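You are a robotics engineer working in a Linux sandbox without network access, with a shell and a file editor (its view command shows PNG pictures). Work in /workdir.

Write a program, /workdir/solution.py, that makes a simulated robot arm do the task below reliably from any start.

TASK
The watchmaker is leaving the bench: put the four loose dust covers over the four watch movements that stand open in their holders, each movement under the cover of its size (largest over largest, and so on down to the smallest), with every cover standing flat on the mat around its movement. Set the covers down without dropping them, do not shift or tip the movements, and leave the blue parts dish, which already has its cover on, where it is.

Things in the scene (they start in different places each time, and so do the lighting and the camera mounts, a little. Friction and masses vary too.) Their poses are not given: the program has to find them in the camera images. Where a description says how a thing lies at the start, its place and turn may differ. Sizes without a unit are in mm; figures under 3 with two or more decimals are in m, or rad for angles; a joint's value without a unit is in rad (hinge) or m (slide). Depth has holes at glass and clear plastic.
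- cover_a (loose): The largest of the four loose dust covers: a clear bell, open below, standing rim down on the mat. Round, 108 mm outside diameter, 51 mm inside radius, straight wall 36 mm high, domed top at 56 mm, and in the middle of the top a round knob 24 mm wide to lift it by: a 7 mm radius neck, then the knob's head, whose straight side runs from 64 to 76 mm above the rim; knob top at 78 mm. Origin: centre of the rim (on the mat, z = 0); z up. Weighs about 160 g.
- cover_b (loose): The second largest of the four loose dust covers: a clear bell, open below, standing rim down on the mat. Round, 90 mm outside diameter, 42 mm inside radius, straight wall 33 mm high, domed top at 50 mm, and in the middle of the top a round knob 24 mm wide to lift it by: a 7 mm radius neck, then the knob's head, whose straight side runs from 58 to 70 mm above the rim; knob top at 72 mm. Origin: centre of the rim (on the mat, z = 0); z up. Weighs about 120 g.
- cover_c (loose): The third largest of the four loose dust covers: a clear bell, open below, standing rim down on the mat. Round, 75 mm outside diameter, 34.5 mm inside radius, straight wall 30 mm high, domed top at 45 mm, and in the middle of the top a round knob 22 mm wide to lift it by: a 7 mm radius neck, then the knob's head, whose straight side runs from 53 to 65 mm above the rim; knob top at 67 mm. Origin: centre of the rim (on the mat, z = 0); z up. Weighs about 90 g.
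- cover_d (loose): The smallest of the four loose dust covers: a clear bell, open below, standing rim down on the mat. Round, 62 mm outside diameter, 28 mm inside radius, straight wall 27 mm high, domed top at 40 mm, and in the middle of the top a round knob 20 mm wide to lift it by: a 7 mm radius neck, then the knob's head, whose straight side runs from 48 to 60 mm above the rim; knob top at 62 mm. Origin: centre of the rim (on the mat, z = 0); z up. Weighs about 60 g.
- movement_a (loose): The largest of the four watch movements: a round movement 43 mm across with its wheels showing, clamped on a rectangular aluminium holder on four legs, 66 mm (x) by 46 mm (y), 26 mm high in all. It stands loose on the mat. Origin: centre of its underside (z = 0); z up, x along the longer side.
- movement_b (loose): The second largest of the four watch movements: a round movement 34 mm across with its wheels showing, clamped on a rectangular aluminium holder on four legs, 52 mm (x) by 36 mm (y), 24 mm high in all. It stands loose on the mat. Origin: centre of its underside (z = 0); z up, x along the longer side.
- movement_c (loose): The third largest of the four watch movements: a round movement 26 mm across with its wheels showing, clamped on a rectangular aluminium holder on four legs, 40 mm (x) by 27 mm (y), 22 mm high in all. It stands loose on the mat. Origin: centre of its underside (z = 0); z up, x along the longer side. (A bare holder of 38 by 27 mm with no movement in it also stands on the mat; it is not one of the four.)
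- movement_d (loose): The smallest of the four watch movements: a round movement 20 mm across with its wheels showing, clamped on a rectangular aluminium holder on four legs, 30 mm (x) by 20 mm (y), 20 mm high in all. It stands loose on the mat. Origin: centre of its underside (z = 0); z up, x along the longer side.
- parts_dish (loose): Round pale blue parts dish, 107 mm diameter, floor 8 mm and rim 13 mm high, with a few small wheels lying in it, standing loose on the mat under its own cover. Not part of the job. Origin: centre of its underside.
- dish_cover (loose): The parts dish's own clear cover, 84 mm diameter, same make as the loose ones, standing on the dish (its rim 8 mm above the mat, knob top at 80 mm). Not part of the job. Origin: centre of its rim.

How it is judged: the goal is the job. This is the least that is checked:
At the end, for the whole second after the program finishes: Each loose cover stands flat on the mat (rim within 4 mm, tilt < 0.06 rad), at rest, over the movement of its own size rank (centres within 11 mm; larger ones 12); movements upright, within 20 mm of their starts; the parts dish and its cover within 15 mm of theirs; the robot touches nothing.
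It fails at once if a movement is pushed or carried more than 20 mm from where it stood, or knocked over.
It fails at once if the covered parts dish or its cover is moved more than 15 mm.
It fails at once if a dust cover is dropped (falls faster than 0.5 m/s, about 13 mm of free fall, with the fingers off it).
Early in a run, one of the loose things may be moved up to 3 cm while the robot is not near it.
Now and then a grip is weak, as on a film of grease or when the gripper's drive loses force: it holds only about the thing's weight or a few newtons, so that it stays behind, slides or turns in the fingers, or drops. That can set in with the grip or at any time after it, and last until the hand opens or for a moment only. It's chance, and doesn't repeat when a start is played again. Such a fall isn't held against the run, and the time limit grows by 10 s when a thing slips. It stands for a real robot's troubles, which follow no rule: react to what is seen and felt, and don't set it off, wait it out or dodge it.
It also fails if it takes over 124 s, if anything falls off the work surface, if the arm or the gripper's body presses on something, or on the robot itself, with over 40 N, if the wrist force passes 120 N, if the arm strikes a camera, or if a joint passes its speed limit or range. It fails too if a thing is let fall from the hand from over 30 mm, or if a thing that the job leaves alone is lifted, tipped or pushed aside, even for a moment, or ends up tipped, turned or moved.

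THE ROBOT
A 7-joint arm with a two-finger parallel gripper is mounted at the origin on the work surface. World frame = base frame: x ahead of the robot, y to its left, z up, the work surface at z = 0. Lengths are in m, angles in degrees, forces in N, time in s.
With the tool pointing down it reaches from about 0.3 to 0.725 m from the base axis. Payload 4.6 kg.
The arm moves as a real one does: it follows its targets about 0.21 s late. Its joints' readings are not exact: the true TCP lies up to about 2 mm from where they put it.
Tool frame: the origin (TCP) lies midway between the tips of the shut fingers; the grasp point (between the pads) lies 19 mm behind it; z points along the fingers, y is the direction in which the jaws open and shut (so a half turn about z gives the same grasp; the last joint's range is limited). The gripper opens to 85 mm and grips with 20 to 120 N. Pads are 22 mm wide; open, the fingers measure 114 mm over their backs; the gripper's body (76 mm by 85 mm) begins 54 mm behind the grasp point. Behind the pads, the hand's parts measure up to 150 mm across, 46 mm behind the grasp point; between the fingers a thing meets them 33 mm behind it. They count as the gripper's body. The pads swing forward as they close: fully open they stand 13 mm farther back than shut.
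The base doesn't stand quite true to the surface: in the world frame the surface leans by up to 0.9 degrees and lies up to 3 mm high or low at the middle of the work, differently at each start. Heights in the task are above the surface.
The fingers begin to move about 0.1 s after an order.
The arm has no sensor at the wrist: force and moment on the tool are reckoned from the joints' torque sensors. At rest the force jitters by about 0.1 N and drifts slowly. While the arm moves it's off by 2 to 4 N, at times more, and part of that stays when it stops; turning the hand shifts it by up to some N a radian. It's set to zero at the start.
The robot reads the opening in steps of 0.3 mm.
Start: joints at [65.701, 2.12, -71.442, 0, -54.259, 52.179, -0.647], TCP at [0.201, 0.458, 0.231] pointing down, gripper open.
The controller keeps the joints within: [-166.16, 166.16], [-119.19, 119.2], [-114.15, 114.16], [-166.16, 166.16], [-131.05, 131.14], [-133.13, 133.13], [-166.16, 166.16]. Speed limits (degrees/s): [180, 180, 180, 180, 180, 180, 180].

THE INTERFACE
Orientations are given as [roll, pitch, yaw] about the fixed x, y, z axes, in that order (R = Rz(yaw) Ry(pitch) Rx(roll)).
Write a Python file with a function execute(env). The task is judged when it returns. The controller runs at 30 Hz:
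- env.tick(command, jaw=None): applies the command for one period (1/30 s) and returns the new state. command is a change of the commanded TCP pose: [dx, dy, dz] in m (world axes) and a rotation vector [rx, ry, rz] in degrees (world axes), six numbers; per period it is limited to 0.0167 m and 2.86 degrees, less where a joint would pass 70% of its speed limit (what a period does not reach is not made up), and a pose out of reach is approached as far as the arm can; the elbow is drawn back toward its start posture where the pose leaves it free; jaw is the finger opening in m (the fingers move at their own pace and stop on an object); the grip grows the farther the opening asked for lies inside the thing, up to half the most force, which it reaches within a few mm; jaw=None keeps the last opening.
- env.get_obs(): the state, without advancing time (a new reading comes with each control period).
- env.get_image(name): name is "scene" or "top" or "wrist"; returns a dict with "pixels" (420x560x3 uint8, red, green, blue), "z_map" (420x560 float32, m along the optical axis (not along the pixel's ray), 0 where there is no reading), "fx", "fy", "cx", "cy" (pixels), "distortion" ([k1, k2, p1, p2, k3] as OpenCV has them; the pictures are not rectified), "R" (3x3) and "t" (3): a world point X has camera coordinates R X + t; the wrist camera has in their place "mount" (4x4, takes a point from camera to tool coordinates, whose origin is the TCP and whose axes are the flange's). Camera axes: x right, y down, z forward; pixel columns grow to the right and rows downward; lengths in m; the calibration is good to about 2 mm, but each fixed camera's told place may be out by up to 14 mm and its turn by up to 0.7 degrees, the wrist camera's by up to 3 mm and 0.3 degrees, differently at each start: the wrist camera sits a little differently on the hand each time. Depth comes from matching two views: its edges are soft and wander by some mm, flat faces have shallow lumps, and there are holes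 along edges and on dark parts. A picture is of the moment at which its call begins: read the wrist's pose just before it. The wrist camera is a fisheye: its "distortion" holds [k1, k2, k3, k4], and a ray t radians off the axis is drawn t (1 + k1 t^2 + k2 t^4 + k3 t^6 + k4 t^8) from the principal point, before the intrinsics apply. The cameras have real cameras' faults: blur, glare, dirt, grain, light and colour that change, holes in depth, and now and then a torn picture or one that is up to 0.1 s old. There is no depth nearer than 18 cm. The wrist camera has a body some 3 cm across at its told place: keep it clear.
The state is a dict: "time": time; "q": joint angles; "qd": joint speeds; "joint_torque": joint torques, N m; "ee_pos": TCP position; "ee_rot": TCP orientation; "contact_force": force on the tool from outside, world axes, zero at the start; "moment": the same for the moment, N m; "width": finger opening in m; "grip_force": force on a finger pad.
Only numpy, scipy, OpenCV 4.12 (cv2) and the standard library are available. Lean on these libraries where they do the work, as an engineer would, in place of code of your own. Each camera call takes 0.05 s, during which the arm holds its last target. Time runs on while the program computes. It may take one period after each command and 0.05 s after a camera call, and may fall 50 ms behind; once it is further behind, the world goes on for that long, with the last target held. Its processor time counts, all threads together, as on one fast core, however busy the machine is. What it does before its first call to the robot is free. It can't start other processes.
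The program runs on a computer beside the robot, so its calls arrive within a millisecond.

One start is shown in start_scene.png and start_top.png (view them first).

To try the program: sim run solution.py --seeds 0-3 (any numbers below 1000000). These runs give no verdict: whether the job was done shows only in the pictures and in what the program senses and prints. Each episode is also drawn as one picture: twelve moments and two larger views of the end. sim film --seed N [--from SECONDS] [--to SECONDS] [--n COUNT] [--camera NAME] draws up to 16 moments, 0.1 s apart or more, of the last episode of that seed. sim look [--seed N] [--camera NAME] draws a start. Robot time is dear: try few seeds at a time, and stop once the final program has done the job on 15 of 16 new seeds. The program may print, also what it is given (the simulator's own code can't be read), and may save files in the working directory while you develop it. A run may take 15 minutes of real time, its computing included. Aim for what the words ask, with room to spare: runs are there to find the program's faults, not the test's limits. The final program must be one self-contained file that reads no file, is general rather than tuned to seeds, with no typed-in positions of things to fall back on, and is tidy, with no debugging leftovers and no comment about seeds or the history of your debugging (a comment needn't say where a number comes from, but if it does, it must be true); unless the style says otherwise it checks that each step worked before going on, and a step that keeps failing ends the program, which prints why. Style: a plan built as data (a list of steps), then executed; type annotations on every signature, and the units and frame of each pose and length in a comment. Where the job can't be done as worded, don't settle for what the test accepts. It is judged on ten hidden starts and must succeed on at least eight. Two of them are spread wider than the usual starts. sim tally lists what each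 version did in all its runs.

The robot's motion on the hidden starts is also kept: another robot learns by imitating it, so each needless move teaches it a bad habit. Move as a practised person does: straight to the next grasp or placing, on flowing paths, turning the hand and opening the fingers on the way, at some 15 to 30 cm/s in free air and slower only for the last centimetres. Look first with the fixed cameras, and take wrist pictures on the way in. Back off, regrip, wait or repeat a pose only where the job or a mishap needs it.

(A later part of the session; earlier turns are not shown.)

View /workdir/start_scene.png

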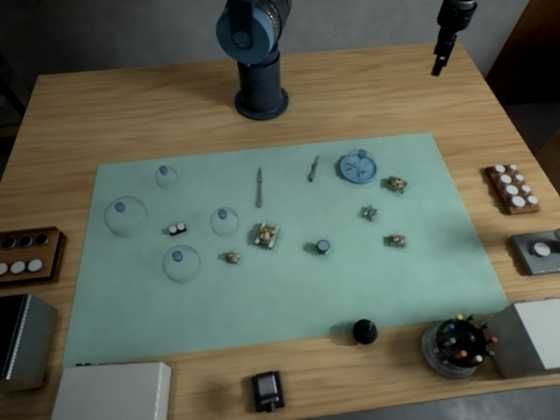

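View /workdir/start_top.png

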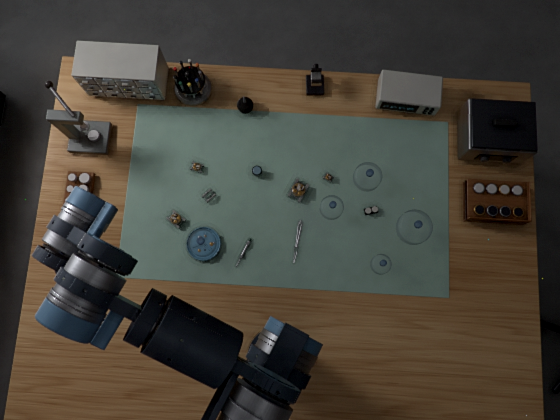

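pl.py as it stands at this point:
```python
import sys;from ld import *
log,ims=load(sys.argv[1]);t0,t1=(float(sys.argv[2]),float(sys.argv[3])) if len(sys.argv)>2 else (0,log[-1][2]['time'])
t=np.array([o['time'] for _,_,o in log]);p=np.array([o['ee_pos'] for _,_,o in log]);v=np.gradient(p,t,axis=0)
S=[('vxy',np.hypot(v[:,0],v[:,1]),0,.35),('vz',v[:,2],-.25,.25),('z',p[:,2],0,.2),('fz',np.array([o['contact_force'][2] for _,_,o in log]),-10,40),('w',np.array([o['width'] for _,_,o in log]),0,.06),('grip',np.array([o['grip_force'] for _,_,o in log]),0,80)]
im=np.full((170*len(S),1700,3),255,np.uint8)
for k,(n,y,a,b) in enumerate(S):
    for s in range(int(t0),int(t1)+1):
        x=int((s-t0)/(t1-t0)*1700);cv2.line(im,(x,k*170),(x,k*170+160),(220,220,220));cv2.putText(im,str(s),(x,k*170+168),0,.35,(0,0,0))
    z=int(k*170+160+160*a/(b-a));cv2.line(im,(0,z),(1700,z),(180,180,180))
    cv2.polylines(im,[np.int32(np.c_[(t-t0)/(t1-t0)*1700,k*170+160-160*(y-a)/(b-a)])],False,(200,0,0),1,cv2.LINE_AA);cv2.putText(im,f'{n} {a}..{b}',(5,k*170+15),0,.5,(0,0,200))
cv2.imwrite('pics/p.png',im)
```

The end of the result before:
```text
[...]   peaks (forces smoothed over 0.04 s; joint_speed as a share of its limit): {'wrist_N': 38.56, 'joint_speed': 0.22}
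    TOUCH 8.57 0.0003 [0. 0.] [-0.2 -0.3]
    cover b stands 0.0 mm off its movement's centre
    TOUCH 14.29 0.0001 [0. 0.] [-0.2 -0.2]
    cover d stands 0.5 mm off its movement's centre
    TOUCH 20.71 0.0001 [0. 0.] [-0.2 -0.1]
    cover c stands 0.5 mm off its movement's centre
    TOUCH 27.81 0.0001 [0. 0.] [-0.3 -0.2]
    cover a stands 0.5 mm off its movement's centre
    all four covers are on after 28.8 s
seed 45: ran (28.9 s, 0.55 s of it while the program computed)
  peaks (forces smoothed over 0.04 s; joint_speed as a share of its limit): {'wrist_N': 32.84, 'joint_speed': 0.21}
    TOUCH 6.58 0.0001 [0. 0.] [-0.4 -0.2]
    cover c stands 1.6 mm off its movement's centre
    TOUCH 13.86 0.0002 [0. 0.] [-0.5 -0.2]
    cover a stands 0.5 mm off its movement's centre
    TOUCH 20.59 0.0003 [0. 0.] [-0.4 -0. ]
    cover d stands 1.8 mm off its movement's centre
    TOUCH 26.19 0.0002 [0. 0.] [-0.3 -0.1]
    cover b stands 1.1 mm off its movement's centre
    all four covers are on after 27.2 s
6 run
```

```bash
cd /workdir; awk '/^seed 40:/,/^seed 40 dr/' /tmp/run.txt | awk '($2+0>3 && $2+0<7)||($2+0>24)||/carry/'; awk '/^seed 41:/,/^seed 41 dr/' /tmp/run.txt | awk '($2+0>8 && $2+0<15.5)||/carry/';  awk '/^seed 42:/,/^seed 42 dr/' /tmp/run.txt | awk '($2+0>2 && $2+0<7.5)||/carry/'; python3 pl.py 41 7 16; cp pics/p.png pics/p1.png; python3 pl.py 40
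```

View /workdir/pics/p.png

View /workdir/pics/p1.png

```text
seed 40: ran (32.17 s, 0.51 s of it while the program computed)
    SIGHT 3.15 spot_cover b [0.578  0.1475] -0.0038 [0.578 0.148 0.084]
    GRIP 3.83 0.022889999999999997 23.26836892796564 0.054599177671881806
    LOAD 3.83 [-0.1 -1.6] 0.17 [-0.7 -1.2] 0.55
    4.3 s, cover b, carry: the knob is not between the fingers
    SIGHT 4.32 spot_cover b [0.576  0.1486] -0.0038 [0.578 0.148 0.083]
    SIGHT 4.5 spot_cover b [0.576  0.1486] -0.0038 [0.579 0.148 0.113]
    SIGHT 4.68 spot_cover b [0.576  0.1486] -0.0038 [0.578 0.148 0.129]
    SIGHT 4.87 spot_cover b [0.576  0.1486] -0.0037 [0.577 0.148 0.129]
    SIGHT 5.05 spot_cover b [0.576  0.1486] -0.0038 [0.576 0.149 0.115]
    SIGHT 5.23 spot_cover b [0.576  0.1486] -0.0038 [0.576 0.149 0.098]
    SIGHT 5.42 spot_cover b [0.576  0.1486] -0.0038 [0.576 0.149 0.081]
    GRIP 6.1 0.022889999999999997 23.788504686091017 0.05452388403989707
    LOAD 6.1 [ 0.5 -1.9] 0.17 [-0.7 -1.2] 0.56
    SIGHT 24.05 spot_cover d [ 0.4261 -0.445 ] 0.0015 [ 0.537 -0.329  0.105]
    SIGHT 24.23 spot_cover d [ 0.4256 -0.4455] 0.0015 [ 0.511 -0.365  0.105]
    SIGHT 24.42 spot_cover d [ 0.4256 -0.446 ] 0.0017 [ 0.485 -0.399  0.106]
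    SIGHT 24.6 spot_cover d [ 0.4251 -0.4465] 0.0018 [ 0.458 -0.425  0.106]
    SIGHT 24.78 spot_cover d [ 0.4251 -0.447 ] 0.0018 [ 0.437 -0.439  0.107]
    SIGHT 24.97 spot_cover d [ 0.4246 -0.447 ] 0.0018 [ 0.428 -0.445  0.103]
    SIGHT 25.15 spot_cover d [ 0.4246 -0.447 ] 0.0019 [ 0.426 -0.446  0.09 ]
    SIGHT 25.33 spot_cover d [ 0.4246 -0.447 ] 0.0019 [ 0.425 -0.447  0.074]
    GRIP 25.98 0.018966 21.244867885073973 0.04454012173104665
    LOAD 25.98 [-0.4 -1.8] 0.17 [-0.7 -0.7] 0.54
    LOAD 27.47 [ 0.4 -1.4] 0.17 [-0.5 -0.9] 0.55
    LOAD 27.65 [-0.1 -1.6] 0.17 [-0.4 -0.9] 0.54
    SIGHT 27.65 spot_movement d [ 0.5126 -0.1029] -0.0014 [ 0.488 -0.208  0.094]
    LOAD 27.83 [-0.  -1.6] 0.17 [-0.3 -0.9] 0.55
    SIGHT 27.83 spot_movement d [ 0.5126 -0.1019] -0.0014 [ 0.498 -0.167  0.093]
    LOAD 28.02 [ 0.1 -1.6] 0.17 [-0.3 -1. ] 0.54
    SIGHT 28.02 spot_movement d [ 0.5131 -0.1009] -0.0015 [ 0.506 -0.133  0.093]
    LOAD 28.2 [ 0.2 -1.6] 0.17 [-0.2 -1. ] 0.55
    SIGHT 28.2 spot_movement d [ 0.5131 -0.1004] -0.0015 [ 0.511 -0.112  0.092]
    LOAD 28.38 [ 0.2 -1.6] 0.18 [-0.2 -1. ] 0.55
    SIGHT 28.38 spot_movement d [ 0.5131 -0.1004] -0.0015 [ 0.512 -0.105  0.091]
    LOAD 28.57 [ 0.2 -1.6] 0.17 [-0.2 -1. ] 0.55
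    SIGHT 28.57 spot_movement d [ 0.5131 -0.1004] -0.0015 [ 0.513 -0.103  0.086]
    TOUCH 29.35 -0.0025 [0. 0.] [-0.8  0.1]
    CHECK 29.85 [0.006082762530298211] [-1. -6.]
seed 41: ran (30.96 s, 0.53 s of it while the program computed)
    GRIP 3.15 0.022889999999999997 19.935215679761313 0.060562100827653016
    LOAD 3.15 [0.2 0.7] 0.18 [-1.   1.7] 0.53
    LOAD 4.1 [0.5 0.2] 0.16 [-0.4  0.9] 0.52
    LOAD 4.28 [0.5 0.2] 0.17 [-0.3  0.9] 0.52
    LOAD 4.47 [0.5 0.1] 0.17 [-0.3  1. ] 0.5
    SIGHT 4.47 spot_movement a [0.4743 0.0561] 0.0033 [0.466 0.125 0.112]
    LOAD 4.65 [0.5 0.1] 0.17 [-0.2  1. ] 0.51
    SIGHT 4.65 spot_movement a [0.4743 0.0551] 0.0032 [0.469 0.089 0.112]
    LOAD 4.83 [0.4 0.6] 0.17 [-1.1  0.9] 0.52
    SIGHT 4.83 spot_movement a [0.4743 0.0546] 0.0031 [0.471 0.067 0.112]
    LOAD 5.02 [0.4 0.6] 0.16 [-1.1  0.9] 0.52
    SIGHT 5.02 spot_movement a [0.4743 0.0541] 0.0031 [0.472 0.058 0.112]
    LOAD 5.2 [0.4 0.6] 0.16 [-1.1  0.9] 0.51
    SIGHT 5.2 spot_movement a [0.4743 0.0541] 0.0031 [0.474 0.056 0.109]
    LOAD 5.38 [0.4 0.6] 0.18 [-1.1  0.9] 0.52
    SIGHT 5.38 spot_movement a [0.4743 0.0541] 0.0031 [0.474 0.055 0.095]
    TOUCH 5.9 0.0002 [0. 0.] [-0.3 -0.2]
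    CHECK 6.37 [0.0005000000000000004] [0.5 0. ]
    10.2 s, cover b, carry: the knob is not between the fingers
    SIGHT 24.18 spot_cover c [0.6409 0.277 ] 0.0008 [0.641 0.278 0.087]
    GRIP 24.9 0.020928 17.99510805212776 0.04960626026186868
    LOAD 24.9 [0.3 0.7] 0.18 [-0.4  0.9] 0.54
    LOAD 26.42 [0.4 0.5] 0.16 [-1.1  0.9] 0.55
    LOAD 26.6 [0.5 0.5] 0.16 [-1.  1.] 0.55
    SIGHT 26.6 spot_movement c [ 0.6172 -0.0854] 0.0061 [0.624 0.021 0.103]
    LOAD 26.78 [0.  0.5] 0.16 [-1.  1.] 0.55
    SIGHT 26.78 spot_movement c [ 0.6167 -0.0869] 0.0059 [ 0.621 -0.021  0.104]
    LOAD 26.97 [0.5 0.5] 0.16 [-0.9  1.1] 0.54
    SIGHT 26.97 spot_movement c [ 0.6167 -0.0879] 0.0058 [ 0.618 -0.056  0.104]
    LOAD 27.15 [0.1 0.5] 0.16 [-0.9  1.1] 0.55
    SIGHT 27.15 spot_movement c [ 0.6167 -0.0884] 0.0058 [ 0.617 -0.077  0.103]
    LOAD 27.33 [0.6 0.4] 0.15 [-0.9  1.1] 0.56
    SIGHT 27.33 spot_movement c [ 0.6167 -0.0884] 0.0058 [ 0.617 -0.085  0.103]
    LOAD 27.52 [0.1 1. ] 0.15 [-0.9  1.1] 0.56
    SIGHT 27.52 spot_movement c [ 0.6167 -0.0884] 0.0058 [ 0.617 -0.087  0.099]
    TOUCH 28.17 0.0001 [0. 0.] [-0.3  0. ]
    CHECK 28.63 [0.0010000000000000009] [1. 0.]
seed 42: ran (30.02 s, 0.47 s of it while the program computed)
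    GRIP 3.35 0.022889999999999997 21.597261556304375 0.06066138429678461
    LOAD 3.35 [ 0.4 -1.5] 0.14 [-0.8 -0.6] 0.53
    LOAD 4.93 [ 0.4 -1.5] 0.15 [-0.7 -1.2] 0.52
    LOAD 5.12 [ 0.2 -1. ] 0.15 [-0.8 -1.2] 0.48
    LOAD 5.3 [ 0.1 -1.5] 0.15 [-0.9 -1.1] 0.51
    SIGHT 5.3 spot_movement a [ 0.5032 -0.0205] 0.003 [0.51  0.047 0.114]
    LOAD 5.48 [ 0. -1.] 0.15 [-1. -1.] 0.51
    SIGHT 5.48 spot_movement a [ 0.5032 -0.0215] 0.003 [0.506 0.01  0.113]
    LOAD 5.67 [-0. -1.] 0.16 [-1. -1.] 0.52
    SIGHT 5.67 spot_movement a [ 0.5032 -0.022 ] 0.003 [ 0.503 -0.013  0.112]
    LOAD 5.85 [-0.  -0.5] 0.15 [-1. -1.] 0.52
    SIGHT 5.85 spot_movement a [ 0.5032 -0.0225] 0.003 [ 0.502 -0.021  0.112]
    LOAD 6.03 [-0. -1.] 0.16 [-1. -1.] 0.52
    SIGHT 6.03 spot_movement a [ 0.5032 -0.0225] 0.003 [ 0.503 -0.022  0.107]
    TOUCH 6.62 0.0019 [0. 0.] [-0.4 -0.2]
    LOAD 25.6 [ 0.7 -1.4] 0.14 [-1.  -0.1] 0.53
    LOAD 25.78 [ 0.8 -1.4] 0.14 [-1.  -0.2] 0.53
    SIGHT 25.78 spot_movement d [0.6363 0.2525] 0.0053 [0.634 0.139 0.096]
    LOAD 25.97 [ 1.  -1.8] 0.13 [-1.  -0.3] 0.54
    SIGHT 25.97 spot_movement d [0.6363 0.2535] 0.0053 [0.634 0.182 0.096]
    LOAD 26.15 [ 1.1 -1.7] 0.14 [-0.9 -0.3] 0.53
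    SIGHT 26.15 spot_movement d [0.6363 0.2545] 0.0054 [0.635 0.218 0.096]
    LOAD 26.33 [ 0.7 -1.9] 0.14 [-0.9 -0.4] 0.54
    SIGHT 26.33 spot_movement d [0.6363 0.255 ] 0.0054 [0.636 0.241 0.098]
    LOAD 26.52 [ 0.7 -1.9] 0.14 [-0.9 -0.4] 0.55
    SIGHT 26.52 spot_movement d [0.6363 0.255 ] 0.0054 [0.636 0.25  0.098]
    LOAD 26.7 [ 0.7 -1.9] 0.14 [-0.9 -0.4] 0.54
    SIGHT 26.7 spot_movement d [0.6363 0.255 ] 0.0054 [0.637 0.252 0.093]
    TOUCH 27.28 0.0016 [0. 0.] [-0.2 -0.3]
    CHECK 27.75 [0.001118033988749871] [ 0.5 -1. ]
seed 43: ran (31.5 s, 0.45 s of it while the program computed)
    GRIP 3.38 0.022889999999999997 22.467998492528295 0.06050176592974156
    LOAD 3.38 [-0.2  0.4] 0.19 [-0.5  0.9] 0.54
    LOAD 5.37 [0. 0.] 0.17 [-0.8  1.2] 0.46
    SIGHT 5.37 spot_movement a [ 0.4156 -0.2337] 0.0029 [ 0.433 -0.082  0.145]
    LOAD 5.55 [0. 0.] 0.17 [-0.7  1.2] 0.43
    SIGHT 5.55 spot_movement a [ 0.4156 -0.2347] 0.0028 [ 0.428 -0.127  0.145]
    LOAD 5.73 [-0.5  0.2] 0.17 [-0.6  1.3] 0.44
    SIGHT 5.73 spot_movement a [ 0.4151 -0.2362] 0.0027 [ 0.423 -0.168  0.145]
    LOAD 5.92 [-0.4  0.2] 0.17 [-0.5  1.3] 0.49
    SIGHT 5.92 spot_movement a [ 0.4151 -0.2357] 0.0026 [ 0.419 -0.203  0.146]
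    LOAD 6.1 [0. 0.] 0.17 [-0.4  1.4] 0.51
    SIGHT 6.1 spot_movement a [ 0.4151 -0.2362] 0.0025 [ 0.416 -0.226  0.144]
    LOAD 6.28 [0. 0.] 0.17 [-0.4  1.4] 0.52
    SIGHT 6.28 spot_movement a [ 0.4146 -0.2362] 0.0025 [ 0.416 -0.234  0.131]
    LOAD 6.47 [0. 0.] 0.17 [-0.4  1.4] 0.52
    SIGHT 6.47 spot_movement a [ 0.4146 -0.2362] 0.0025 [ 0.415 -0.235  0.114]
    LOAD 6.65 [0.2 0.4] 0.18 [-0.4  1.4] 0.52
    SIGHT 6.65 spot_movement a [ 0.4146 -0.2362] 0.0025 [ 0.415 -0.236  0.097]
    GRIP 24.5 0.018966 21.0131355082558 0.0444958781375118
    LOAD 24.5 [-0.5  0.1] 0.15 [-0.7  1.2] 0.52
    LOAD 26.98 [-0.3  0.4] 0.15 [-0.6  0.8] 0.54
    LOAD 27.17 [-0.3  0.4] 0.15 [-0.7  0.7] 0.54
    SIGHT 27.17 spot_movement d [0.4184 0.4946] -0.0013 [0.431 0.384 0.09 ]
    LOAD 27.35 [-0.4  0.4] 0.15 [-0.7  0.7] 0.54
    SIGHT 27.35 spot_movement d [0.4179 0.4946] -0.0013 [0.426 0.426 0.09 ]
    LOAD 27.53 [-0.4  0.3] 0.16 [-0.7  0.7] 0.53
    SIGHT 27.53 spot_movement d [0.4179 0.4956] -0.0013 [0.422 0.462 0.09 ]
    LOAD 27.72 [-0.4  0.3] 0.17 [-0.8  0.7] 0.53
    SIGHT 27.72 spot_movement d [0.4179 0.4956] -0.0014 [0.419 0.484 0.091]
    LOAD 27.9 [-0.4  0.3] 0.17 [-0.8  0.6] 0.53
    SIGHT 27.9 spot_movement d [0.4179 0.4961] -0.0014 [0.418 0.493 0.091]
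    LOAD 28.08 [-0.1  0.7] 0.17 [-0.8  0.6] 0.53
    SIGHT 28.08 spot_movement d [0.4179 0.4961] -0.0014 [0.418 0.496 0.086]
    TOUCH 28.73 0.0005 [0. 0.] [-0.4 -0.4]
    CHECK 29.2 [0.0007071067811865482] [0.5 0.5]
seed 44: ran (30.52 s, 0.49 s of it while the program computed)
    SIGHT 3.09 spot_cover b [ 0.5285 -0.1655] 0.0027 [ 0.481 -0.066  0.128]
    SIGHT 3.27 spot_cover b [ 0.5285 -0.1655] 0.0027 [ 0.501 -0.104  0.122]
    SIGHT 3.46 spot_cover b [ 0.5285 -0.1655] 0.0027 [ 0.516 -0.136  0.116]
    SIGHT 3.64 spot_cover b [ 0.5285 -0.1655] 0.0027 [ 0.524 -0.156  0.11 ]
    SIGHT 3.83 spot_cover b [ 0.5285 -0.1655] 0.0027 [ 0.528 -0.163  0.103]
    SIGHT 4.01 spot_cover b [ 0.5285 -0.1655] 0.0026 [ 0.529 -0.165  0.088]
    GRIP 4.69 0.022889999999999997 23.297373403295296 0.05453183020693221
    LOAD 4.69 [ 0.  -1.6] 0.18 [-0.3 -1. ] 0.56
    LOAD 6.78 [ 0.5 -1.4] 0.16 [ 0.4 -0.9] 0.55
    LOAD 6.96 [ 0.7 -1.3] 0.16 [ 0.5 -0.9] 0.57
    SIGHT 6.96 spot_movement b [0.3228 0.2919] -0.0052 [0.367 0.19  0.1  ]
    GRIP 24.24 0.022889999999999997 21.705718880148197 0.06054916899826986
    LOAD 24.24 [ 0.5 -1.5] 0.18 [ 0.6 -0.8] 0.56
    LOAD 26.06 [ 0.5 -1.7] 0.16 [ 0.7 -1.3] 0.55
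    SIGHT 26.06 spot_movement a [ 0.5494 -0.0217] 0.0005 [ 0.462 -0.143  0.145]
    LOAD 26.24 [ 0.7 -1.7] 0.16 [ 0.8 -1.2] 0.55
    SIGHT 26.24 spot_movement a [ 0.5494 -0.0207] 0.0007 [ 0.488 -0.106  0.144]
    LOAD 26.43 [ 0.3 -1.6] 0.16 [ 0.9 -1.1] 0.53
    SIGHT 26.43 spot_movement a [ 0.5499 -0.0197] 0.0008 [ 0.512 -0.072  0.136]
    LOAD 26.61 [ 0.4 -1.5] 0.16 [ 0.9 -1.1] 0.49
    SIGHT 26.61 spot_movement a [ 0.5499 -0.0187] 0.0009 [ 0.532 -0.044  0.125]
    LOAD 26.79 [ 0.4 -1.5] 0.16 [ 0.9 -1. ] 0.5
    SIGHT 26.79 spot_movement a [ 0.5499 -0.0182] 0.0009 [ 0.544 -0.028  0.115]
    LOAD 26.98 [ 0.4 -1.5] 0.16 [ 1. -1.] 0.51
    SIGHT 26.98 spot_movement a [ 0.5499 -0.0182] 0.001 [ 0.548 -0.022  0.111]
    LOAD 27.16 [ 0.9 -1.5] 0.16 [ 1. -1.] 0.52
    SIGHT 27.16 spot_movement a [ 0.5499 -0.0182] 0.001 [ 0.55  -0.02   0.105]
    TOUCH 27.81 0.0001 [0. 0.] [-0.3 -0.2]
    CHECK 28.27 [0.0004999999999999449] [0.5 0. ]
seed 45: ran (28.9 s, 0.55 s of it while the program computed)
    GRIP 3.58 0.020928 22.226687183137983 0.04961655021911859
    LOAD 3.58 [-0.3  0.4] 0.15 [-0.6  0.8] 0.56
    LOAD 4.83 [0. 0.] 0.13 [-0.4  0.9] 0.56
    SIGHT 4.83 spot_movement c [0.4712 0.0246] -0.0001 [0.43  0.173 0.099]
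    LOAD 5.01 [0. 0.] 0.13 [-0.3  1. ] 0.56
    SIGHT 5.01 spot_movement c [0.4712 0.0231] -0.0002 [0.443 0.13  0.099]
    LOAD 5.19 [0. 0.] 0.13 [-0.2  1. ] 0.55
    SIGHT 5.19 spot_movement c [0.4712 0.0226] -0.0003 [0.455 0.089 0.098]
    LOAD 5.38 [-0.5 -0.1] 0.14 [-1.1  0.9] 0.53
    SIGHT 5.38 spot_movement c [0.4712 0.0221] -0.0005 [0.464 0.055 0.098]
    LOAD 5.56 [-0.5 -0. ] 0.14 [-0.1  1. ] 0.55
    SIGHT 5.56 spot_movement c [0.4712 0.0221] -0.0006 [0.469 0.033 0.098]
    LOAD 5.74 [-0.5 -0. ] 0.14 [-0.1  1. ] 0.55
    SIGHT 5.74 spot_movement c [0.4712 0.0221] -0.0006 [0.471 0.025 0.097]
    LOAD 5.92 [-0.5 -0. ] 0.14 [-0.  1.] 0.55
    SIGHT 5.92 spot_movement c [0.4712 0.0221] -0.0005 [0.472 0.023 0.092]
    TOUCH 6.58 0.0001 [0. 0.] [-0.4 -0.2]
    LOAD 24.44 [0.2 0.4] 0.14 [0.5 0.9] 0.55
    LOAD 24.62 [0.2 0.5] 0.14 [0.4 0.9] 0.55
    LOAD 24.81 [0. 0.] 0.13 [0.3 0.9] 0.55
    LOAD 24.99 [0. 0.] 0.14 [0.3 1. ] 0.55
    SIGHT 24.99 spot_movement b [ 0.4472 -0.0955] -0.0007 [ 0.452 -0.129  0.103]
    LOAD 25.18 [0. 0.] 0.14 [0.2 1. ] 0.56
    SIGHT 25.18 spot_movement b [ 0.4472 -0.095 ] -0.0006 [ 0.449 -0.106  0.102]
    LOAD 25.36 [0. 0.] 0.14 [0.2 1. ] 0.55
    SIGHT 25.36 spot_movement b [ 0.4472 -0.095 ] -0.0006 [ 0.448 -0.097  0.102]
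    LOAD 25.54 [0. 0.] 0.14 [0.2 1. ] 0.56
    SIGHT 25.54 spot_movement b [ 0.4472 -0.095 ] -0.0005 [ 0.447 -0.095  0.096]
    TOUCH 26.19 0.0002 [0. 0.] [-0.3 -0.1]
    CHECK 26.66 [0.0011180339887498958] [ 1.  -0.5]
seed 40 drawn, picture: /workdir/pics/film_52_40.png
    SIGHT 8.1 spot_cover b [ 0.5045 -0.404 ] 0.01 [ 0.479 -0.291  0.115]
    SIGHT 8.28 spot_cover b [ 0.505 -0.404] 0.0099 [ 0.48  -0.333  0.115]
    SIGHT 8.47 spot_cover b [ 0.505  -0.4035] 0.0098 [ 0.489 -0.37   0.115]
    SIGHT 8.65 spot_cover b [ 0.505  -0.4035] 0.0098 [ 0.498 -0.393  0.115]
    SIGHT 8.83 spot_cover b [ 0.505  -0.4035] 0.0098 [ 0.503 -0.401  0.11 ]
    SIGHT 9.02 spot_cover b [ 0.505  -0.4035] 0.0098 [ 0.505 -0.403  0.096]
    GRIP 9.7 0.022889999999999997 21.18109881792975 0.05459323995287721
    LOAD 9.7 [0.3 0.4] 0.18 [-0.2  1.4] 0.54
    LOAD 9.88 [0.6 0.8] 0.16 [0.6 0.8] 0.54
    LOAD 10.07 [4.1 1.2] 0.11 [1.4 0.2] 0.37
    10.2 s, cover b, carry: the knob is not between the fingers
    SIGHT 10.25 spot_cover b [ 0.5038 -0.4038] 0.0098 [ 0.505 -0.404  0.096]
    SIGHT 10.43 spot_cover b [ 0.5043 -0.4038] 0.0098 [ 0.505 -0.404  0.11 ]
    SIGHT 10.62 spot_cover b [ 0.5043 -0.4038] 0.0099 [ 0.505 -0.403  0.113]
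    SIGHT 10.8 spot_cover b [ 0.5043 -0.4038] 0.0098 [ 0.504 -0.403  0.105]
    SIGHT 10.98 spot_cover b [ 0.5043 -0.4038] 0.0098 [ 0.504 -0.404  0.089]
    GRIP 11.6 0.022889999999999997 21.078566185643126 0.05456858731476161
    LOAD 11.6 [-0.1  0.7] 0.18 [-0.2  1.4] 0.55
    LOAD 11.78 [-0.1  0.7] 0.16 [-0.2  1.4] 0.54
    LOAD 11.97 [0.3 0.4] 0.16 [-0.2  1.4] 0.54
    LOAD 12.15 [0.3 0.4] 0.16 [-0.2  1.4] 0.53
    LOAD 12.33 [0.3 0.4] 0.17 [0.6 0.8] 0.54
    LOAD 12.52 [0.3 0.4] 0.18 [0.6 0.8] 0.54
    LOAD 12.7 [0.3 0.4] 0.18 [0.6 0.8] 0.53
    LOAD 12.88 [0.3 0.4] 0.19 [0.5 0.9] 0.54
    SIGHT 12.88 spot_movement b [ 0.5091 -0.2884] 0.0081 [ 0.509 -0.31   0.112]
    LOAD 13.07 [0.2 0.4] 0.18 [0.5 0.9] 0.54
    SIGHT 13.07 spot_movement b [ 0.5096 -0.2884] 0.0082 [ 0.51  -0.292  0.111]
    LOAD 13.25 [0.2 0.4] 0.18 [0.5 0.9] 0.54
    SIGHT 13.25 spot_movement b [ 0.5096 -0.2879] 0.0082 [ 0.51  -0.288  0.11 ]
    LOAD 13.43 [0.2 0.4] 0.18 [0.5 0.9] 0.54
    SIGHT 13.43 spot_movement b [ 0.5096 -0.2879] 0.0082 [ 0.51  -0.288  0.1  ]
    TOUCH 14.38 -0.006 [0. 0.] [-0.3 -0.1]
    CHECK 14.92 [0.0] [0. 0.]
    SIGHT 15.47 spot_cover d [ 0.6447 -0.3218] 0.009 [ 0.537 -0.294  0.113]
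    SIGHT 8.03 spot_cover b [ 0.6811 -0.091 ] 0.0031 [ 0.632 -0.068  0.11 ]
    SIGHT 8.22 spot_cover b [ 0.6676 -0.086 ] 0.0028 [ 0.666 -0.081  0.11 ]
    SIGHT 8.4 spot_cover b [ 0.6681 -0.086 ] 0.0027 [ 0.688 -0.088  0.109]
    SIGHT 8.77 spot_cover b [ 0.6681 -0.086 ] 0.0025 [ 0.687 -0.09   0.099]
    SIGHT 8.95 spot_cover b [ 0.6681 -0.086 ] 0.0025 [ 0.674 -0.088  0.09 ]
    SIGHT 9.13 spot_cover b [ 0.6676 -0.086 ] 0.0026 [ 0.67  -0.087  0.086]
    GRIP 9.85 0.022889999999999997 22.221241473744158 0.05464447078716374
    LOAD 9.85 [-0.1 -1. ] 0.17 [-0.1 -1. ] 0.55
    LOAD 11.07 [ 0.5 -1. ] 0.16 [-1. -1.] 0.43
    LOAD 11.25 [ 0.6 -0.9] 0.15 [-0.9 -1.1] 0.38
    LOAD 11.43 [ 0.2 -1. ] 0.16 [-0.8 -1.2] 0.41
    SIGHT 11.43 spot_movement b [0.5108 0.1504] 0.0045 [0.549 0.096 0.157]
    LOAD 11.62 [ 0.2 -1. ] 0.16 [-0.7 -1.2] 0.51
    SIGHT 11.62 spot_movement b [0.5038 0.1599] 0.0008 [0.529 0.126 0.151]
    LOAD 11.8 [ 0.4 -1.4] 0.15 [-0.7 -1.2] 0.54
    SIGHT 11.8 spot_movement b [0.5098 0.1514] 0.0045 [0.517 0.143 0.132]
    LOAD 11.98 [ 0.4 -1.4] 0.15 [-0.7 -1.2] 0.53
    SIGHT 11.98 spot_movement b [0.5098 0.1514] 0.0045 [0.512 0.149 0.114]
    LOAD 12.17 [ 0.4 -1.4] 0.15 [-0.7 -1.2] 0.53
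    SIGHT 12.17 spot_movement b [0.5098 0.1514] 0.0044 [0.512 0.15  0.107]
    LOAD 12.35 [ 0.4 -1.4] 0.15 [-0.7 -1.2] 0.53
    SIGHT 12.35 spot_movement b [0.5098 0.1514] 0.0044 [0.511 0.15  0.096]
    TOUCH 12.93 0.0001 [0. 0.] [-0.3 -0.1]
    CHECK 13.4 [0.0007071067811865089] [ 0.5 -0.5]
    SIGHT 14.33 spot_cover c [0.3842 0.2574] 0.005 [0.423 0.226 0.11 ]
    SIGHT 14.52 spot_cover c [0.3837 0.2584] 0.0052 [0.399 0.245 0.11 ]
    SIGHT 14.7 spot_cover c [0.3832 0.2584] 0.0052 [0.386 0.256 0.109]
    SIGHT 14.88 spot_cover c [0.3832 0.2584] 0.0051 [0.384 0.258 0.099]
    SIGHT 15.07 spot_cover c [0.3832 0.2584] 0.0051 [0.383 0.258 0.083]
    SIGHT 8.57 spot_cover b [ 0.5599 -0.4222] 0.005 [ 0.491 -0.33   0.11 ]
    SIGHT 8.75 spot_cover b [ 0.5599 -0.4217] 0.0048 [ 0.517 -0.363  0.111]
    SIGHT 8.93 spot_cover b [ 0.5594 -0.4212] 0.0046 [ 0.54  -0.392  0.111]
    SIGHT 9.12 spot_cover b [ 0.5594 -0.4212] 0.0045 [ 0.554 -0.411  0.11 ]
    SIGHT 9.3 spot_cover b [ 0.5594 -0.4212] 0.0045 [ 0.558 -0.419  0.104]
    SIGHT 9.48 spot_cover b [ 0.5594 -0.4212] 0.0045 [ 0.559 -0.421  0.09 ]
    GRIP 10.17 0.022889999999999997 22.146652784576872 0.05460863316501315
    LOAD 10.17 [0.3 0.4] 0.18 [0.6 0.8] 0.54
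    LOAD 12.88 [0. 0.] 0.18 [-0.2  1. ] 0.51
    SIGHT 12.88 spot_movement b [0.6162 0.2604] 0.0008 [0.603 0.112 0.134]
    SIGHT 12.88 spot_movement c [0.5612 0.1572] 0.001 [0.603 0.112 0.134]
    LOAD 13.07 [-0.1  0.5] 0.18 [-0.2  1. ] 0.52
    SIGHT 13.07 spot_movement b [0.6157 0.2619] 0.0009 [0.606 0.157 0.126]
    LOAD 13.25 [-0.2  0.5] 0.18 [0.6 1.3] 0.52
    SIGHT 13.25 spot_movement b [0.6157 0.2629] 0.001 [0.61  0.199 0.119]
    LOAD 13.43 [-0.2  0.5] 0.18 [0.6 1.3] 0.51
    SIGHT 13.43 spot_movement b [0.6152 0.2639] 0.0011 [0.613 0.233 0.112]
    LOAD 13.62 [-0.2  0.5] 0.18 [0.9 0.4] 0.52
    SIGHT 13.62 spot_movement b [0.6152 0.2644] 0.0011 [0.615 0.255 0.107]
    LOAD 13.8 [0.3 0.7] 0.18 [0.5 1.3] 0.52
    SIGHT 13.8 spot_movement b [0.6152 0.2644] 0.0011 [0.615 0.262 0.105]
    LOAD 13.98 [-0.2  0.5] 0.17 [0.5 1.3] 0.53
    SIGHT 13.98 spot_movement b [0.6152 0.2644] 0.0011 [0.616 0.264 0.099]
    TOUCH 14.63 0.0 [0. 0.] [-0.4 -0.2]
    CHECK 15.1 [0.0010000000000000009] [1. 0.]
    LOAD 8.06 [ 0.6 -1.4] 0.17 [ 0.7 -0.7] 0.55
    SIGHT 8.06 spot_movement b [0.3208 0.2949] -0.005 [0.322 0.294 0.081]
    TOUCH 8.57 0.0003 [0. 0.] [-0.2 -0.3]
    CHECK 9.04 [0.0] [0. 0.]
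    SIGHT 9.81 spot_cover d [0.5209 0.2873] -0.0031 [0.407 0.292 0.101]
    SIGHT 9.99 spot_cover d [0.5209 0.2878] -0.0031 [0.449 0.29  0.102]
    SIGHT 10.18 spot_cover d [0.5204 0.2878] -0.0031 [0.486 0.289 0.102]
    SIGHT 10.36 spot_cover d [0.5209 0.2878] -0.003 [0.51  0.288 0.102]
    SIGHT 10.54 spot_cover d [0.5209 0.2878] -0.0031 [0.518 0.288 0.097]
    SIGHT 10.72 spot_cover d [0.5209 0.2878] -0.0031 [0.521 0.288 0.083]
    GRIP 11.51 0.018966 20.27786351401577 0.044559162740453
    LOAD 11.51 [-0.1 -1.8] 0.17 [-0.9 -0.5] 0.56
    LOAD 12.46 [ 0.6 -1.4] 0.15 [-0.9 -0.4] 0.56
    LOAD 12.64 [ 0.5 -1.4] 0.15 [-0.9 -0.3] 0.56
    LOAD 12.82 [ 0.4 -1.4] 0.14 [-1.  -0.3] 0.55
    SIGHT 12.82 spot_movement a [ 0.5494 -0.0142] 0.0013 [0.507 0.142 0.092]
    LOAD 13.01 [ 0.3 -1.5] 0.15 [-0.8 -1.2] 0.54
    SIGHT 13.01 spot_movement d [0.4983 0.0683] -0.0005 [0.503 0.105 0.093]
    SIGHT 13.01 spot_movement a [ 0.5494 -0.0162] 0.0011 [0.503 0.105 0.093]
    LOAD 13.19 [ 0.2 -1.5] 0.15 [-1.  -0.2] 0.54
    SIGHT 13.19 spot_movement d [0.4983 0.0682] -0.0006 [0.5   0.082 0.093]
    SIGHT 13.19 spot_movement a [ 0.5494 -0.0172] 0.001 [0.5   0.082 0.093]
    LOAD 13.38 [ 0.2 -1.5] 0.15 [-0.8 -1.1] 0.55
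    SIGHT 13.38 spot_movement d [0.4983 0.0677] -0.0006 [0.499 0.072 0.092]
    SIGHT 13.38 spot_movement a [ 0.5494 -0.0172] 0.001 [0.499 0.072 0.092]
    LOAD 13.56 [ 0.2 -1.5] 0.15 [-0.9 -1.1] 0.55
    SIGHT 13.56 spot_movement d [0.4983 0.0677] -0.0006 [0.498 0.068 0.09 ]
    SIGHT 13.56 spot_movement a [ 0.5494 -0.0172] 0.001 [0.498 0.068 0.09 ]
    LOAD 13.74 [ 0.2 -1.5] 0.14 [-0.9 -1.1] 0.54
    SIGHT 13.74 spot_movement d [0.4983 0.0677] -0.0006 [0.498 0.067 0.079]
    SIGHT 13.74 spot_movement a [ 0.5494 -0.0172] 0.001 [0.498 0.067 0.079]
    TOUCH 14.29 0.0001 [0. 0.] [-0.2 -0.2]
    CHECK 14.76 [0.0005000000000000004] [0.5 0. ]
    SIGHT 8.16 spot_cover a [0.5381 0.3415] -0.0011 [0.508 0.193 0.105]
    SIGHT 8.34 spot_cover a [0.5381 0.3415] -0.0009 [0.517 0.237 0.104]
    SIGHT 8.53 spot_cover a [0.5376 0.3415] -0.0008 [0.525 0.278 0.104]
    SIGHT 8.71 spot_cover a [0.5386 0.3475] -0.0007 [0.532 0.313 0.105]
    SIGHT 8.89 spot_cover a [0.5376 0.341 ] -0.0007 [0.536 0.333 0.105]
    SIGHT 9.07 spot_cover a [0.5376 0.341 ] -0.0007 [0.537 0.34  0.105]
    SIGHT 9.26 spot_cover a [0.5376 0.341 ] -0.0007 [0.538 0.341 0.104]
    SIGHT 9.44 spot_cover a [0.5376 0.341 ] -0.0007 [0.538 0.341 0.094]
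    GRIP 10.16 0.022889999999999997 23.130735262093367 0.060701000469052295
    LOAD 10.16 [-0.3  0.4] 0.16 [-0.5  0.8] 0.55
    LOAD 11.84 [-0.5 -0.2] 0.13 [-0.3  0.9] 0.54
    SIGHT 11.84 spot_movement a [0.6966 0.0717] -0.001 [0.618 0.206 0.161]
    LOAD 12.03 [0. 0.] 0.13 [-0.3  1. ] 0.43
    SIGHT 12.03 spot_movement a [0.6966 0.0712] -0.0011 [0.641 0.168 0.161]
    LOAD 12.21 [0. 0.] 0.15 [-0.2  1. ] 0.43
    SIGHT 12.21 spot_movement a [0.6966 0.0712] -0.0012 [0.663 0.131 0.161]
    LOAD 12.39 [0. 0.] 0.15 [-0.1  1. ] 0.47
    SIGHT 12.39 spot_movement a [0.6966 0.0712] -0.0014 [0.681 0.1   0.16 ]
    LOAD 12.57 [0. 0.] 0.16 [-0.1  1. ] 0.51
    SIGHT 12.57 spot_movement a [0.6966 0.0707] -0.0014 [0.692 0.08  0.158]
    LOAD 12.76 [0. 0.] 0.16 [-0.1  1. ] 0.54
    SIGHT 12.76 spot_movement a [0.6966 0.0712] -0.0014 [0.696 0.073 0.145]
    LOAD 12.94 [-0.5  0.4] 0.16 [-0.1  1. ] 0.54
    SIGHT 12.94 spot_movement a [0.6966 0.0712] -0.0014 [0.696 0.072 0.128]
    LOAD 13.12 [0. 0.] 0.15 [-0.1  1. ] 0.53
    SIGHT 13.12 spot_movement a [0.6966 0.0712] -0.0014 [0.697 0.072 0.111]
    LOAD 13.31 [0. 0.] 0.16 [-0.1  1. ] 0.54
    SIGHT 13.31 spot_movement a [0.6961 0.0712] -0.0013 [0.697 0.072 0.094]
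    TOUCH 13.86 0.0002 [0. 0.] [-0.5 -0.2]
    CHECK 14.32 [0.0004999999999999449] [0.5 0. ]
    SIGHT 2.15 spot_cover a [0.5465 0.3615] 0.0065 [0.512 0.37  0.128]
    SIGHT 2.33 spot_cover a [0.5465 0.3615] 0.0063 [0.535 0.364 0.118]
    SIGHT 2.52 spot_cover a [0.5485 0.3615] 0.0024 [0.544 0.362 0.108]
    SIGHT 2.7 spot_cover a [0.5465 0.3615] 0.0061 [0.546 0.362 0.093]
    GRIP 3.35 0.022889999999999997 21.597261556304375 0.06066138429678461
    LOAD 3.35 [ 0.4 -1.5] 0.14 [-0.8 -0.6] 0.53
    LOAD 4.93 [ 0.4 -1.5] 0.15 [-0.7 -1.2] 0.52
    LOAD 5.12 [ 0.2 -1. ] 0.15 [-0.8 -1.2] 0.48
    LOAD 5.3 [ 0.1 -1.5] 0.15 [-0.9 -1.1] 0.51
    SIGHT 5.3 spot_movement a [ 0.5032 -0.0205] 0.003 [0.51  0.047 0.114]
    LOAD 5.48 [ 0. -1.] 0.15 [-1. -1.] 0.51
    SIGHT 5.48 spot_movement a [ 0.5032 -0.0215] 0.003 [0.506 0.01  0.113]
    LOAD 5.67 [-0. -1.] 0.16 [-1. -1.] 0.52
    SIGHT 5.67 spot_movement a [ 0.5032 -0.022 ] 0.003 [ 0.503 -0.013  0.112]
    LOAD 5.85 [-0.  -0.5] 0.15 [-1. -1.] 0.52
    SIGHT 5.85 spot_movement a [ 0.5032 -0.0225] 0.003 [ 0.502 -0.021  0.112]
    LOAD 6.03 [-0. -1.] 0.16 [-1. -1.] 0.52
    SIGHT 6.03 spot_movement a [ 0.5032 -0.0225] 0.003 [ 0.503 -0.022  0.107]
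    TOUCH 6.62 0.0019 [0. 0.] [-0.4 -0.2]
    CHECK 7.05 [0.0007071067811865874] [-0.5  0.5]
    SIGHT 2.18 spot_cover a [0.473  0.2525] 0.0004 [0.462 0.279 0.114]
    SIGHT 2.37 spot_cover a [0.473  0.2525] 0.0003 [0.472 0.264 0.108]
    SIGHT 2.55 spot_cover a [0.473  0.2525] 0.0003 [0.473 0.255 0.101]
    SIGHT 2.73 spot_cover a [0.473  0.2525] 0.0003 [0.473 0.253 0.087]
    GRIP 3.38 0.022889999999999997 22.467998492528295 0.06050176592974156
    LOAD 3.38 [-0.2  0.4] 0.19 [-0.5  0.9] 0.54
    LOAD 5.37 [0. 0.] 0.17 [-0.8  1.2] 0.46
    SIGHT 5.37 spot_movement a [ 0.4156 -0.2337] 0.0029 [ 0.433 -0.082  0.145]
    LOAD 5.55 [0. 0.] 0.17 [-0.7  1.2] 0.43
    SIGHT 5.55 spot_movement a [ 0.4156 -0.2347] 0.0028 [ 0.428 -0.127  0.145]
    LOAD 5.73 [-0.5  0.2] 0.17 [-0.6  1.3] 0.44
    SIGHT 5.73 spot_movement a [ 0.4151 -0.2362] 0.0027 [ 0.423 -0.168  0.145]
    LOAD 5.92 [-0.4  0.2] 0.17 [-0.5  1.3] 0.49
    SIGHT 5.92 spot_movement a [ 0.4151 -0.2357] 0.0026 [ 0.419 -0.203  0.146]
    LOAD 6.1 [0. 0.] 0.17 [-0.4  1.4] 0.51
    SIGHT 6.1 spot_movement a [ 0.4151 -0.2362] 0.0025 [ 0.416 -0.226  0.144]
    LOAD 6.28 [0. 0.] 0.17 [-0.4  1.4] 0.52
    SIGHT 6.28 spot_movement a [ 0.4146 -0.2362] 0.0025 [ 0.416 -0.234  0.131]
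    LOAD 6.47 [0. 0.] 0.17 [-0.4  1.4] 0.52
    SIGHT 6.47 spot_movement a [ 0.4146 -0.2362] 0.0025 [ 0.415 -0.235  0.114]
    LOAD 6.65 [0.2 0.4] 0.18 [-0.4  1.4] 0.52
    SIGHT 6.65 spot_movement a [ 0.4146 -0.2362] 0.0025 [ 0.415 -0.236  0.097]
    TOUCH 7.2 0.0002 [0. 0.] [-0.2  0.3]
    SIGHT 2.91 spot_cover b [ 0.528  -0.1655] 0.0028 [ 0.461 -0.026  0.135]
    SIGHT 3.09 spot_cover b [ 0.5285 -0.1655] 0.0027 [ 0.481 -0.066  0.128]
    SIGHT 3.27 spot_cover b [ 0.5285 -0.1655] 0.0027 [ 0.501 -0.104  0.122]
    SIGHT 3.46 spot_cover b [ 0.5285 -0.1655] 0.0027 [ 0.516 -0.136  0.116]
    SIGHT 3.64 spot_cover b [ 0.5285 -0.1655] 0.0027 [ 0.524 -0.156  0.11 ]
    SIGHT 3.83 spot_cover b [ 0.5285 -0.1655] 0.0027 [ 0.528 -0.163  0.103]
    SIGHT 4.01 spot_cover b [ 0.5285 -0.1655] 0.0026 [ 0.529 -0.165  0.088]
    GRIP 4.69 0.022889999999999997 23.297373403295296 0.05453183020693221
    LOAD 4.69 [ 0.  -1.6] 0.18 [-0.3 -1. ] 0.56
    LOAD 6.78 [ 0.5 -1.4] 0.16 [ 0.4 -0.9] 0.55
    LOAD 6.96 [ 0.7 -1.3] 0.16 [ 0.5 -0.9] 0.57
    SIGHT 6.96 spot_movement b [0.3228 0.2919] -0.0052 [0.367 0.19  0.1  ]
    LOAD 7.14 [ 0.4 -1.5] 0.17 [ 0.5 -0.8] 0.55
    SIGHT 7.14 spot_movement b [0.3218 0.2939] -0.0052 [0.349 0.229 0.099]
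    LOAD 7.33 [ 0.5 -1.5] 0.17 [ 0.6 -0.8] 0.55
    SIGHT 7.33 spot_movement b [0.3213 0.2949] -0.0051 [0.334 0.261 0.098]
    SIGHT 2.16 spot_cover c [0.386 0.305] -0.0004 [0.384 0.307 0.152]
    SIGHT 2.34 spot_cover c [0.386 0.305] -0.0003 [0.386 0.306 0.132]
    SIGHT 2.52 spot_cover c [0.386 0.305] -0.0002 [0.386 0.305 0.115]
    SIGHT 2.71 spot_cover c [0.386 0.305] -0.0002 [0.386 0.305 0.097]
    SIGHT 2.89 spot_cover c [0.386 0.305] -0.0001 [0.386 0.305 0.08 ]
    GRIP 3.58 0.020928 22.226687183137983 0.04961655021911859
    LOAD 3.58 [-0.3  0.4] 0.15 [-0.6  0.8] 0.56
    LOAD 4.83 [0. 0.] 0.13 [-0.4  0.9] 0.56
    SIGHT 4.83 spot_movement c [0.4712 0.0246] -0.0001 [0.43  0.173 0.099]
    LOAD 5.01 [0. 0.] 0.13 [-0.3  1. ] 0.56
    SIGHT 5.01 spot_movement c [0.4712 0.0231] -0.0002 [0.443 0.13  0.099]
    LOAD 5.19 [0. 0.] 0.13 [-0.2  1. ] 0.55
    SIGHT 5.19 spot_movement c [0.4712 0.0226] -0.0003 [0.455 0.089 0.098]
    LOAD 5.38 [-0.5 -0.1] 0.14 [-1.1  0.9] 0.53
    SIGHT 5.38 spot_movement c [0.4712 0.0221] -0.0005 [0.464 0.055 0.098]
    LOAD 5.56 [-0.5 -0. ] 0.14 [-0.1  1. ] 0.55
    SIGHT 5.56 spot_movement c [0.4712 0.0221] -0.0006 [0.469 0.033 0.098]
    LOAD 5.74 [-0.5 -0. ] 0.14 [-0.1  1. ] 0.55
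    SIGHT 5.74 spot_movement c [0.4712 0.0221] -0.0006 [0.471 0.025 0.097]
    LOAD 5.92 [-0.5 -0. ] 0.14 [-0.  1.] 0.55
    SIGHT 5.92 spot_movement c [0.4712 0.0221] -0.0005 [0.472 0.023 0.092]
    TOUCH 6.58 0.0001 [0. 0.] [-0.4 -0.2]
    CHECK 7.04 [0.001581138830084191] [ 1.5 -0.5]
```

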